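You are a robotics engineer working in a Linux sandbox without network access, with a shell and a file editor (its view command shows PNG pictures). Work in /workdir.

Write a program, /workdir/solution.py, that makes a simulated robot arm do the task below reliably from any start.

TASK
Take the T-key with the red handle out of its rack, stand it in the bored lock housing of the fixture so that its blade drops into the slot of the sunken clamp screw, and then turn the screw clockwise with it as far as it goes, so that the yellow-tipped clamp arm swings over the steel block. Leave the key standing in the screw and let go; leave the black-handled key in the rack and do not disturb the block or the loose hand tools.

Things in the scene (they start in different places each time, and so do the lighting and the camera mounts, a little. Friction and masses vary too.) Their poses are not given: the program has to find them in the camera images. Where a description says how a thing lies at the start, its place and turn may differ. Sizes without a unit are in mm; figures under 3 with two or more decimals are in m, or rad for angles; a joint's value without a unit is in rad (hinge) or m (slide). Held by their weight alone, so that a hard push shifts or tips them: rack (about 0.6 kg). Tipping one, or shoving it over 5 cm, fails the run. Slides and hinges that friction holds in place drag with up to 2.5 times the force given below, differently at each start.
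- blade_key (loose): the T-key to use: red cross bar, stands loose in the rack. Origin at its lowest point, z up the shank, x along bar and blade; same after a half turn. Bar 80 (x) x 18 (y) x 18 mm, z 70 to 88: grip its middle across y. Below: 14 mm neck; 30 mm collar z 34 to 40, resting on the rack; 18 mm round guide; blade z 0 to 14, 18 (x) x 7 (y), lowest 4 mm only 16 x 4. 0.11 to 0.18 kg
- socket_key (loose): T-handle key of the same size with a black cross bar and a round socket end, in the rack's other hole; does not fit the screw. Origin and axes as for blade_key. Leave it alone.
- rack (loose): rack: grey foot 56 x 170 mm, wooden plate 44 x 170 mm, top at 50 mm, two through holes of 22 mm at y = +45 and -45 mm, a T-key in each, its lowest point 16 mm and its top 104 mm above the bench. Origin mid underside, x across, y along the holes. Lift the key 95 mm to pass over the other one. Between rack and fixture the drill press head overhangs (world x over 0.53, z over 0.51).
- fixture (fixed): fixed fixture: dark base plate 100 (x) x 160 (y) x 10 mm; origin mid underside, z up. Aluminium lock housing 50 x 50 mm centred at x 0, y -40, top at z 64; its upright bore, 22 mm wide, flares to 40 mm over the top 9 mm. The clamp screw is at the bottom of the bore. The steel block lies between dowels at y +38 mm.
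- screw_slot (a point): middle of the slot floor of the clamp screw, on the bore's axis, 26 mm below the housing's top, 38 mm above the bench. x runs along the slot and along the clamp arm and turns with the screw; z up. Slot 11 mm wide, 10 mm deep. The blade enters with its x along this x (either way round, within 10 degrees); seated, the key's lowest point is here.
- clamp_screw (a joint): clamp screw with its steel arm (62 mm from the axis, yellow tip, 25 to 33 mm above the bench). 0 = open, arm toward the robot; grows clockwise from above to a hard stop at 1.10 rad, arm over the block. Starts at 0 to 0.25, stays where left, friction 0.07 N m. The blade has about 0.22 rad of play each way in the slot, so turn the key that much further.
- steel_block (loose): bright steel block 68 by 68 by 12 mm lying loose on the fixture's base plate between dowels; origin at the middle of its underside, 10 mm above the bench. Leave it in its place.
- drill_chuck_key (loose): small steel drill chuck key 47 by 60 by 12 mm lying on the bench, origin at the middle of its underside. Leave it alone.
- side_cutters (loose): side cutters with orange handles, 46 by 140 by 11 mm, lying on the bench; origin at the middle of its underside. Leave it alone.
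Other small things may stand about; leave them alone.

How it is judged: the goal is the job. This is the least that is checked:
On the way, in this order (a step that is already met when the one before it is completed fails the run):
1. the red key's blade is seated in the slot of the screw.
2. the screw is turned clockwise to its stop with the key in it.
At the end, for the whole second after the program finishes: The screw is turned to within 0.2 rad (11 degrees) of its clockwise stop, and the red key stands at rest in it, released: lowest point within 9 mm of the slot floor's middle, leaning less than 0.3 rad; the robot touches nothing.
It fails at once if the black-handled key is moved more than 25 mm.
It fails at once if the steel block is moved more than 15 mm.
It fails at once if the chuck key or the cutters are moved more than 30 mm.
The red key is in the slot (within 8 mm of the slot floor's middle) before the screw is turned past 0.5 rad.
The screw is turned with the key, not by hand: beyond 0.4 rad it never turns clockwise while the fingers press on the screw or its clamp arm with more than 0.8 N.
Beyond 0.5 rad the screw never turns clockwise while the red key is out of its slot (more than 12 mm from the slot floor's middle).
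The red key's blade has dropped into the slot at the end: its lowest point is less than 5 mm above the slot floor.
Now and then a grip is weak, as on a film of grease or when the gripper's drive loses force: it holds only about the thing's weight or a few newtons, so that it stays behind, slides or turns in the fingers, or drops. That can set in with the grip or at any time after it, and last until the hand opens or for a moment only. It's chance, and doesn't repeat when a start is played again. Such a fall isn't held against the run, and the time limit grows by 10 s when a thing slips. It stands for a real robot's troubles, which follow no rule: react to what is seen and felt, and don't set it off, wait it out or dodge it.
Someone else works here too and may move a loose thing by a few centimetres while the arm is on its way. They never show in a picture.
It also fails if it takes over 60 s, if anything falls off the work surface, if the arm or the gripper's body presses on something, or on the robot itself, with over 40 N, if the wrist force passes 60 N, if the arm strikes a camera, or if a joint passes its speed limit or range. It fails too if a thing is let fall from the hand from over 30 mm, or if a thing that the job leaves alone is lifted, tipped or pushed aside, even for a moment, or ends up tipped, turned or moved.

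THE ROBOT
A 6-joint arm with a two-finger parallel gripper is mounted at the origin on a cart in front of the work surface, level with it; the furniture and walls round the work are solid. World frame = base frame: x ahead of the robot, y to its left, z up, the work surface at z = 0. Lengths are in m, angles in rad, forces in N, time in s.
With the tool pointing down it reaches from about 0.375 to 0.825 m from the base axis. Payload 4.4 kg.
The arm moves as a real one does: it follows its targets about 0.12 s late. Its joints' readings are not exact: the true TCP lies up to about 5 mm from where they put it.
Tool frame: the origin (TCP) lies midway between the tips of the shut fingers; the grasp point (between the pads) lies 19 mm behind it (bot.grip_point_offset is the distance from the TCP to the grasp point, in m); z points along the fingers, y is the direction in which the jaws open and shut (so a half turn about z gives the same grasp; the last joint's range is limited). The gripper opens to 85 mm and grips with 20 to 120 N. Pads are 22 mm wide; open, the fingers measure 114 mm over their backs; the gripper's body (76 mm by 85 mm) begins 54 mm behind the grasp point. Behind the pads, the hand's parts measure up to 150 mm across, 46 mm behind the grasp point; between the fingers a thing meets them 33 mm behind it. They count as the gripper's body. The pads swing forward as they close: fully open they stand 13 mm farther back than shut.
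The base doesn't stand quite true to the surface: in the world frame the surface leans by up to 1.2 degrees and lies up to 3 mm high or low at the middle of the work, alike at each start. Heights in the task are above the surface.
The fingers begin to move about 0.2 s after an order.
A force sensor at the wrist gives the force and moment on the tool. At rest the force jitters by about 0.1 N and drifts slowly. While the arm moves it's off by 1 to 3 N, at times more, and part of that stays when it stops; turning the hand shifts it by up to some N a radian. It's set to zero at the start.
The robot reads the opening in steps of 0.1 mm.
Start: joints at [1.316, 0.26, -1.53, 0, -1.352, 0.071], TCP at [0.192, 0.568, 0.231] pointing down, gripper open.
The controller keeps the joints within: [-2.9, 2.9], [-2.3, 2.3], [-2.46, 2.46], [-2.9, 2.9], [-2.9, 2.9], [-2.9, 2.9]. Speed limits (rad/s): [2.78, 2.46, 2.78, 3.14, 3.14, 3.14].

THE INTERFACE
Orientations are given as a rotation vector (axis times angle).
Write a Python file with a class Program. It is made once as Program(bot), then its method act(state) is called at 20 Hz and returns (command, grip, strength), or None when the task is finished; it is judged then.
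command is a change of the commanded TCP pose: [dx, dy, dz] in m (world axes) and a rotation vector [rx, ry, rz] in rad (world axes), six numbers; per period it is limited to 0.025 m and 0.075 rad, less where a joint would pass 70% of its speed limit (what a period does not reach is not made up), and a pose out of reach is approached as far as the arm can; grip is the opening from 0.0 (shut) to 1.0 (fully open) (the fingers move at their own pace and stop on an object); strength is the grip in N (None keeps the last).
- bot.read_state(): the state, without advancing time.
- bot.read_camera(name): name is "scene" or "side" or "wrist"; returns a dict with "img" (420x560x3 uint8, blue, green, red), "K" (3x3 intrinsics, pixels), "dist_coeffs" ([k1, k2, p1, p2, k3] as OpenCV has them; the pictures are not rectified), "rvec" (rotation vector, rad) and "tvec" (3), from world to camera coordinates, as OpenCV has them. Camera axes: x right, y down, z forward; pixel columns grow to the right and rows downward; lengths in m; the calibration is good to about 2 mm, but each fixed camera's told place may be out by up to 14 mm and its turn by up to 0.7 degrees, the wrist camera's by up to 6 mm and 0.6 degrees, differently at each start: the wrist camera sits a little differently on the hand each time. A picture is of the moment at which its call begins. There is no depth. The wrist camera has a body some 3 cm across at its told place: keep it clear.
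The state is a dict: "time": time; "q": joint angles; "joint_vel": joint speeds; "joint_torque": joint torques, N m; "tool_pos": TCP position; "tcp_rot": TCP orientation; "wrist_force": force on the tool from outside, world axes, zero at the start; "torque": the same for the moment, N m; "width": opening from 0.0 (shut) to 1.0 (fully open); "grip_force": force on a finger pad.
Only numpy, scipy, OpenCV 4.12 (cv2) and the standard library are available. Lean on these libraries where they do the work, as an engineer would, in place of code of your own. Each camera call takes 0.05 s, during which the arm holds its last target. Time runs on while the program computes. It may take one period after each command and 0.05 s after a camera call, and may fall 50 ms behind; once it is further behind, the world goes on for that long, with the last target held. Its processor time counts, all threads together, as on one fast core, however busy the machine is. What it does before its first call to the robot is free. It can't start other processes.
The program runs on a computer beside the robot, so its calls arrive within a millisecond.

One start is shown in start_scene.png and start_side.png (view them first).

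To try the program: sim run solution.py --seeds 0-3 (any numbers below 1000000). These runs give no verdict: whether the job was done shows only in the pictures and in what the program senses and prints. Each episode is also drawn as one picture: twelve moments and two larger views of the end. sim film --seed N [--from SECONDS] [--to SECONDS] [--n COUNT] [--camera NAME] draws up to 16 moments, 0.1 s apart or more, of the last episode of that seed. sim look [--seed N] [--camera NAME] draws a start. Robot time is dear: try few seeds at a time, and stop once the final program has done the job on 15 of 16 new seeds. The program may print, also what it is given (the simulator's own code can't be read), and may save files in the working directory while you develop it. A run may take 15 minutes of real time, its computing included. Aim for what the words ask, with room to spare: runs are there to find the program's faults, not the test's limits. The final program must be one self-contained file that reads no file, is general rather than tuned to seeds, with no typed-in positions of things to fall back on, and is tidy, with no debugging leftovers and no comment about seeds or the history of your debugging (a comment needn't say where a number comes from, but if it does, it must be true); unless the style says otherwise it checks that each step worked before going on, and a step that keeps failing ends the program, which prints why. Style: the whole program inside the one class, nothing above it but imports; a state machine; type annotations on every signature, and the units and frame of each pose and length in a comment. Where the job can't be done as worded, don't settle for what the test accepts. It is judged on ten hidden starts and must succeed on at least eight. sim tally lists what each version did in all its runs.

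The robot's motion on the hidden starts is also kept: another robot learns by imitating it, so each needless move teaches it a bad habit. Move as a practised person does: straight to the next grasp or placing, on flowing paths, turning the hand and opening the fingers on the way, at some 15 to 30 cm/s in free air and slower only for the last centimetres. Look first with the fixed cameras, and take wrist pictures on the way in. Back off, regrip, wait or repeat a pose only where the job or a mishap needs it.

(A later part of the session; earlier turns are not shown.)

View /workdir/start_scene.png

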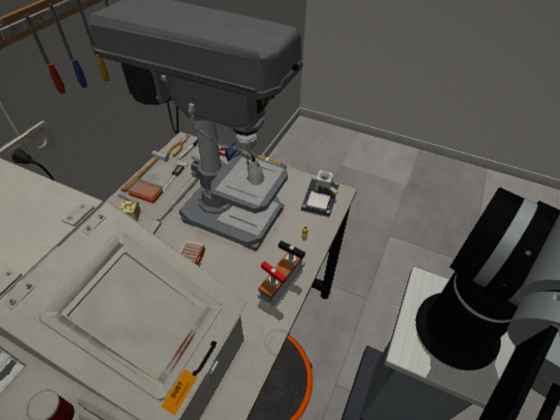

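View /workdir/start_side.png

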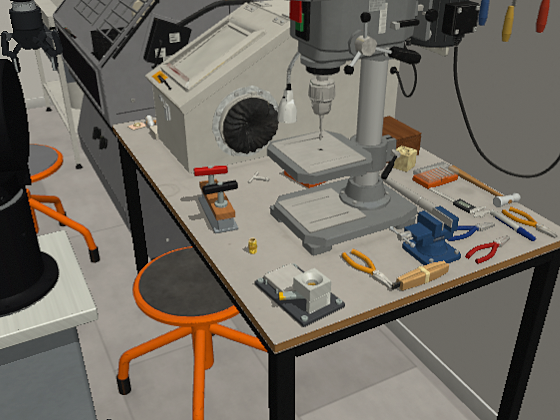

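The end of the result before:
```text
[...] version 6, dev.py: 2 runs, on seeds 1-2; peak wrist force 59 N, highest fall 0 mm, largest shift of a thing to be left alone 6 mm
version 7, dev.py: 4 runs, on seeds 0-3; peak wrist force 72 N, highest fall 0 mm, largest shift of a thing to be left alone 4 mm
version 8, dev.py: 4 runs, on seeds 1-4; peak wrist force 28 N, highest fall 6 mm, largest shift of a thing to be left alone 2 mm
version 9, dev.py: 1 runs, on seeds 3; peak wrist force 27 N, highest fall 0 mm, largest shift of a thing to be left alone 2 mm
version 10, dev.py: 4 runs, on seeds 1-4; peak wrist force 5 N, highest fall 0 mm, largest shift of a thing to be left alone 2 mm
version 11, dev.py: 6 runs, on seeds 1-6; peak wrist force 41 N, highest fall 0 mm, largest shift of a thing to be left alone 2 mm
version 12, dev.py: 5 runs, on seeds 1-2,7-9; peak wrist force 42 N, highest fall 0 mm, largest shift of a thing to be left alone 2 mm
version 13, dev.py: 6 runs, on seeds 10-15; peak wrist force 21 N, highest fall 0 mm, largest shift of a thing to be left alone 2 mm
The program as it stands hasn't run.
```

```bash
cd /workdir && sed -n 680,738p solution.py; awk 'length>120{print FILENAME": "FNR": "length}' solution.py; cat ins.py; python3 ins.py 10 11 12 13 14 15 9 2; python3 -m pyflakes solution.py
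```

```text
        """Pose parameters (m, rad) that lay a model's edges, bright to their right, on the picture's edges.

        spread is the doubt in each guessed parameter. Also gives the share of the model that fits.
        """
        params, share = guess, 0.0
        for reach in reaches:
            pose = self.pose(params)
            pixels, normals = self.edge_samples(view, self.apply(pose, model[0]), self.apply(pose, model[1]))
            seen, found = self.snap(view, pixels, normals, reach)

            def misfit(trial: np.ndarray) -> np.ndarray:
                gaps = self.project(view, self.apply(self.pose(trial), model[0][found])) - seen[found]
                return np.r_[(gaps * normals[found]).sum(axis=1), 0.5 * (trial - guess) / spread]

            fit = least_squares(misfit, params, x_scale=spread, loss="cauchy", f_scale=0.25 * reach, max_nfev=6)
            params, share = fit.x, np.sum(abs(fit.fun[:-6]) < 1.0) / len(found)
        return params, share

    def calibrate_wrist(self) -> bool:
        """Find how the wrist camera really sits on the hand, from the outlines of the fully open pads."""
        view = self.look("wrist")
        tool_to_camera = view["to_camera"] @ self.tool
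        view["P"] = view["K"] @ tool_to_camera[:3]  # from here on in the tool frame (m)
        lines = []
        for side in (-1, 1):
            near, far, y, z = 0.0095, -0.010, side * self.OPENING / 2, -0.0155  # m, tool frame: a pad's tip
            chain = np.array([[near, y + side * 0.006, z], [near, y, z], [far, y, z], [far, y, z - 0.015]])[::side]
            lines += list(zip(chain, chain[1:]))
        model = self.pieces(lines, 0.001)
        pixels, normals = self.edge_samples(view, *model)
        shifts = np.mgrid[-24:25, -24:25].reshape(2, -1).T
        bright, dark = (np.rint(pixels + k * normals).astype(int) + shifts[:, None] for k in (1.5, -1.5))
        contrast = view["shade"][bright[..., 1], bright[..., 0]] - view["shade"][dark[..., 1], dark[..., 0]]
        shift = shifts[np.clip(contrast, 0, 0.8).sum(axis=1).argmax()]
        depth = self.apply(tool_to_camera, model[0])[:, 2].mean()
        guess = np.r_[tool_to_camera[:2, :3].T @ shift * depth / view["K"][0, 0], 0, 0, 0]
        params, share = self.fit_edges(view, model, guess, np.array([0.005] * 3 + [0.005, 0.001, 0.001]), (7, 3, 2))
        if share > 0.6:
            self.mount = tool_to_camera @ self.pose(params) @ np.linalg.inv(tool_to_camera) @ self.mount
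        return share > 0.6

    # ------------------------------------------------------------------ finding the key

    @staticmethod
    def red_mask(view: dict) -> np.ndarray:
        """Mask of the red patches, out to where their redness has fallen by half."""
        hsv = cv2.cvtColor(view["image"], cv2.COLOR_BGR2HSV)
        mask = cv2.inRange(hsv, (0, 110, 30), (5, 255, 255)) | cv2.inRange(hsv, (172, 110, 30), (180, 255, 255))
        kernel = np.ones((5, 5), np.uint8)
        redness = cv2.transform(view["image"], np.array([[1.0, -2.0, 1.0]]))
        mask |= cv2.dilate(mask, kernel) & cv2.compare(redness, cv2.dilate(redness, kernel) // 2, cv2.CMP_GT)
        return cv2.morphologyEx(mask, cv2.MORPH_CLOSE, kernel)

    def red_outlines(self, view: dict) -> list[np.ndarray]:
        """Outlines (px) of the red patches in a picture, the largest first."""
        outlines = cv2.findContours(self.red_mask(view), cv2.RETR_EXTERNAL, cv2.CHAIN_APPROX_NONE)[0]
        outlines = sorted((o for o in outlines if cv2.contourArea(o) > 30), key=cv2.contourArea, reverse=True)
        return [o[:, 0].astype(float) for o in outlines]

solution.py: 499: 123
solution.py: 791: 121
import sys
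from u import *
from t import tool
from solution import Program
p=Program(None)
for n in sys.argv[1:]:
  L=load(f'd/run{n}.pkl');p.fixture=L[-1][7];A=[]
  for l in L:
    if l[2]!='insert':
        if A:break
        continue
    p.held=l[6];p.tool=T=tool(l[0]);h=p.height();e=p.tip()-T[:3,2]*max(0,.026-h)-p.slot()-p.UP*max(h,.026)
    A.append([h*1e3,e@T[:3,0]*1e3,e@T[:3,1]*1e3])
  if not A: print(n,'-');continue
  A=np.array(A)[::-1];H=[]
  for l in L:
    if l[2]=='turn':p.held=l[6];p.tool=tool(l[0]);H.append(p.height()*1e3)
  F={}
  for l in L:F[l[2]]=max(F.get(l[2],0),int(np.linalg.norm(l[0]['wrist_force'])))
  print(n,*['%d:(%.1f,%.1f)'%(h,np.interp(h,A[:,0],A[:,1]),np.interp(h,A[:,0],A[:,2])) for h in(38,32,26,22,17,12,6)],'turn h',np.round([min(H[6:]),max(H[6:])],1) if len(H)>6 else '',{k:v for k,v in F.items() if v>5},'cpu %.3f'%max(l[8] for l in L[1:]))
10 38:(1.9,-2.0) 32:(0.8,-1.4) 26:(0.2,-0.8) 22:(-0.0,-0.6) 17:(0.1,-0.5) 12:(0.0,-0.4) 6:(-0.0,-0.4) turn h [0.9 1.1] {'turn': 9, 'release': 9} cpu 0.031
11 38:(3.2,-2.4) 32:(1.3,-1.6) 26:(0.3,-0.9) 22:(0.2,-0.7) 17:(0.2,-0.7) 12:(0.0,-0.5) 6:(-0.1,-0.5) turn h [1.  1.1] {'turn': 12, 'release': 12} cpu 0.028
12 38:(-1.1,-0.2) 32:(1.4,-0.9) 26:(1.3,-0.9) 22:(0.7,-0.6) 17:(-0.0,-0.5) 12:(-0.2,-0.4) 6:(0.0,-0.4) turn h [1.1 1.2] {'turn': 8, 'release': 8} cpu 0.029
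13 38:(2.1,-2.2) 32:(1.0,-1.5) 26:(0.1,-0.9) 22:(-0.1,-0.6) 17:(-0.0,-0.4) 12:(-0.1,-0.3) 6:(-0.1,-0.4) turn h [0.9 1.4] {'turn': 15, 'release': 14} cpu 0.030
14 38:(2.4,-1.1) 32:(1.5,-0.8) 26:(0.4,-0.6) 22:(0.1,-0.5) 17:(0.3,-0.4) 12:(0.3,-0.4) 6:(0.3,-0.4) turn h [2.3 2.4] {'insert': 15, 'regrip': 11, 'turn': 25} cpu 0.030
15 38:(0.2,-2.1) 32:(1.4,-1.8) 26:(0.7,-1.1) 22:(0.4,-0.8) 17:(0.2,-0.6) 12:(-0.0,-0.4) 6:(-0.1,-0.4) turn h [1.  1.1] {'turn': 12, 'release': 10} cpu 0.032
9 38:(2.9,-1.3) 32:(1.4,-1.4) 26:(-0.3,-1.1) 22:(0.1,-0.6) 17:(1.0,-0.2) 12:(1.0,-0.2) 6:(1.0,-0.2) turn h [3.6 3.8] {'insert': 37, 'nudge': 6, 'regrip': 24, 'turn': 27, 'release': 28} cpu 0.032
2 38:(0.0,0.2) 32:(0.2,0.2) 26:(2.4,-0.8) 22:(2.6,-0.8) 17:(2.6,-0.8) 12:(2.6,-0.8) 6:(2.6,-0.8) turn h [1.3 1.4] {'insert': 41, 'back_off': 6, 'nudge': 53, 'settle': 6, 'turn': 6} cpu 0.034
```

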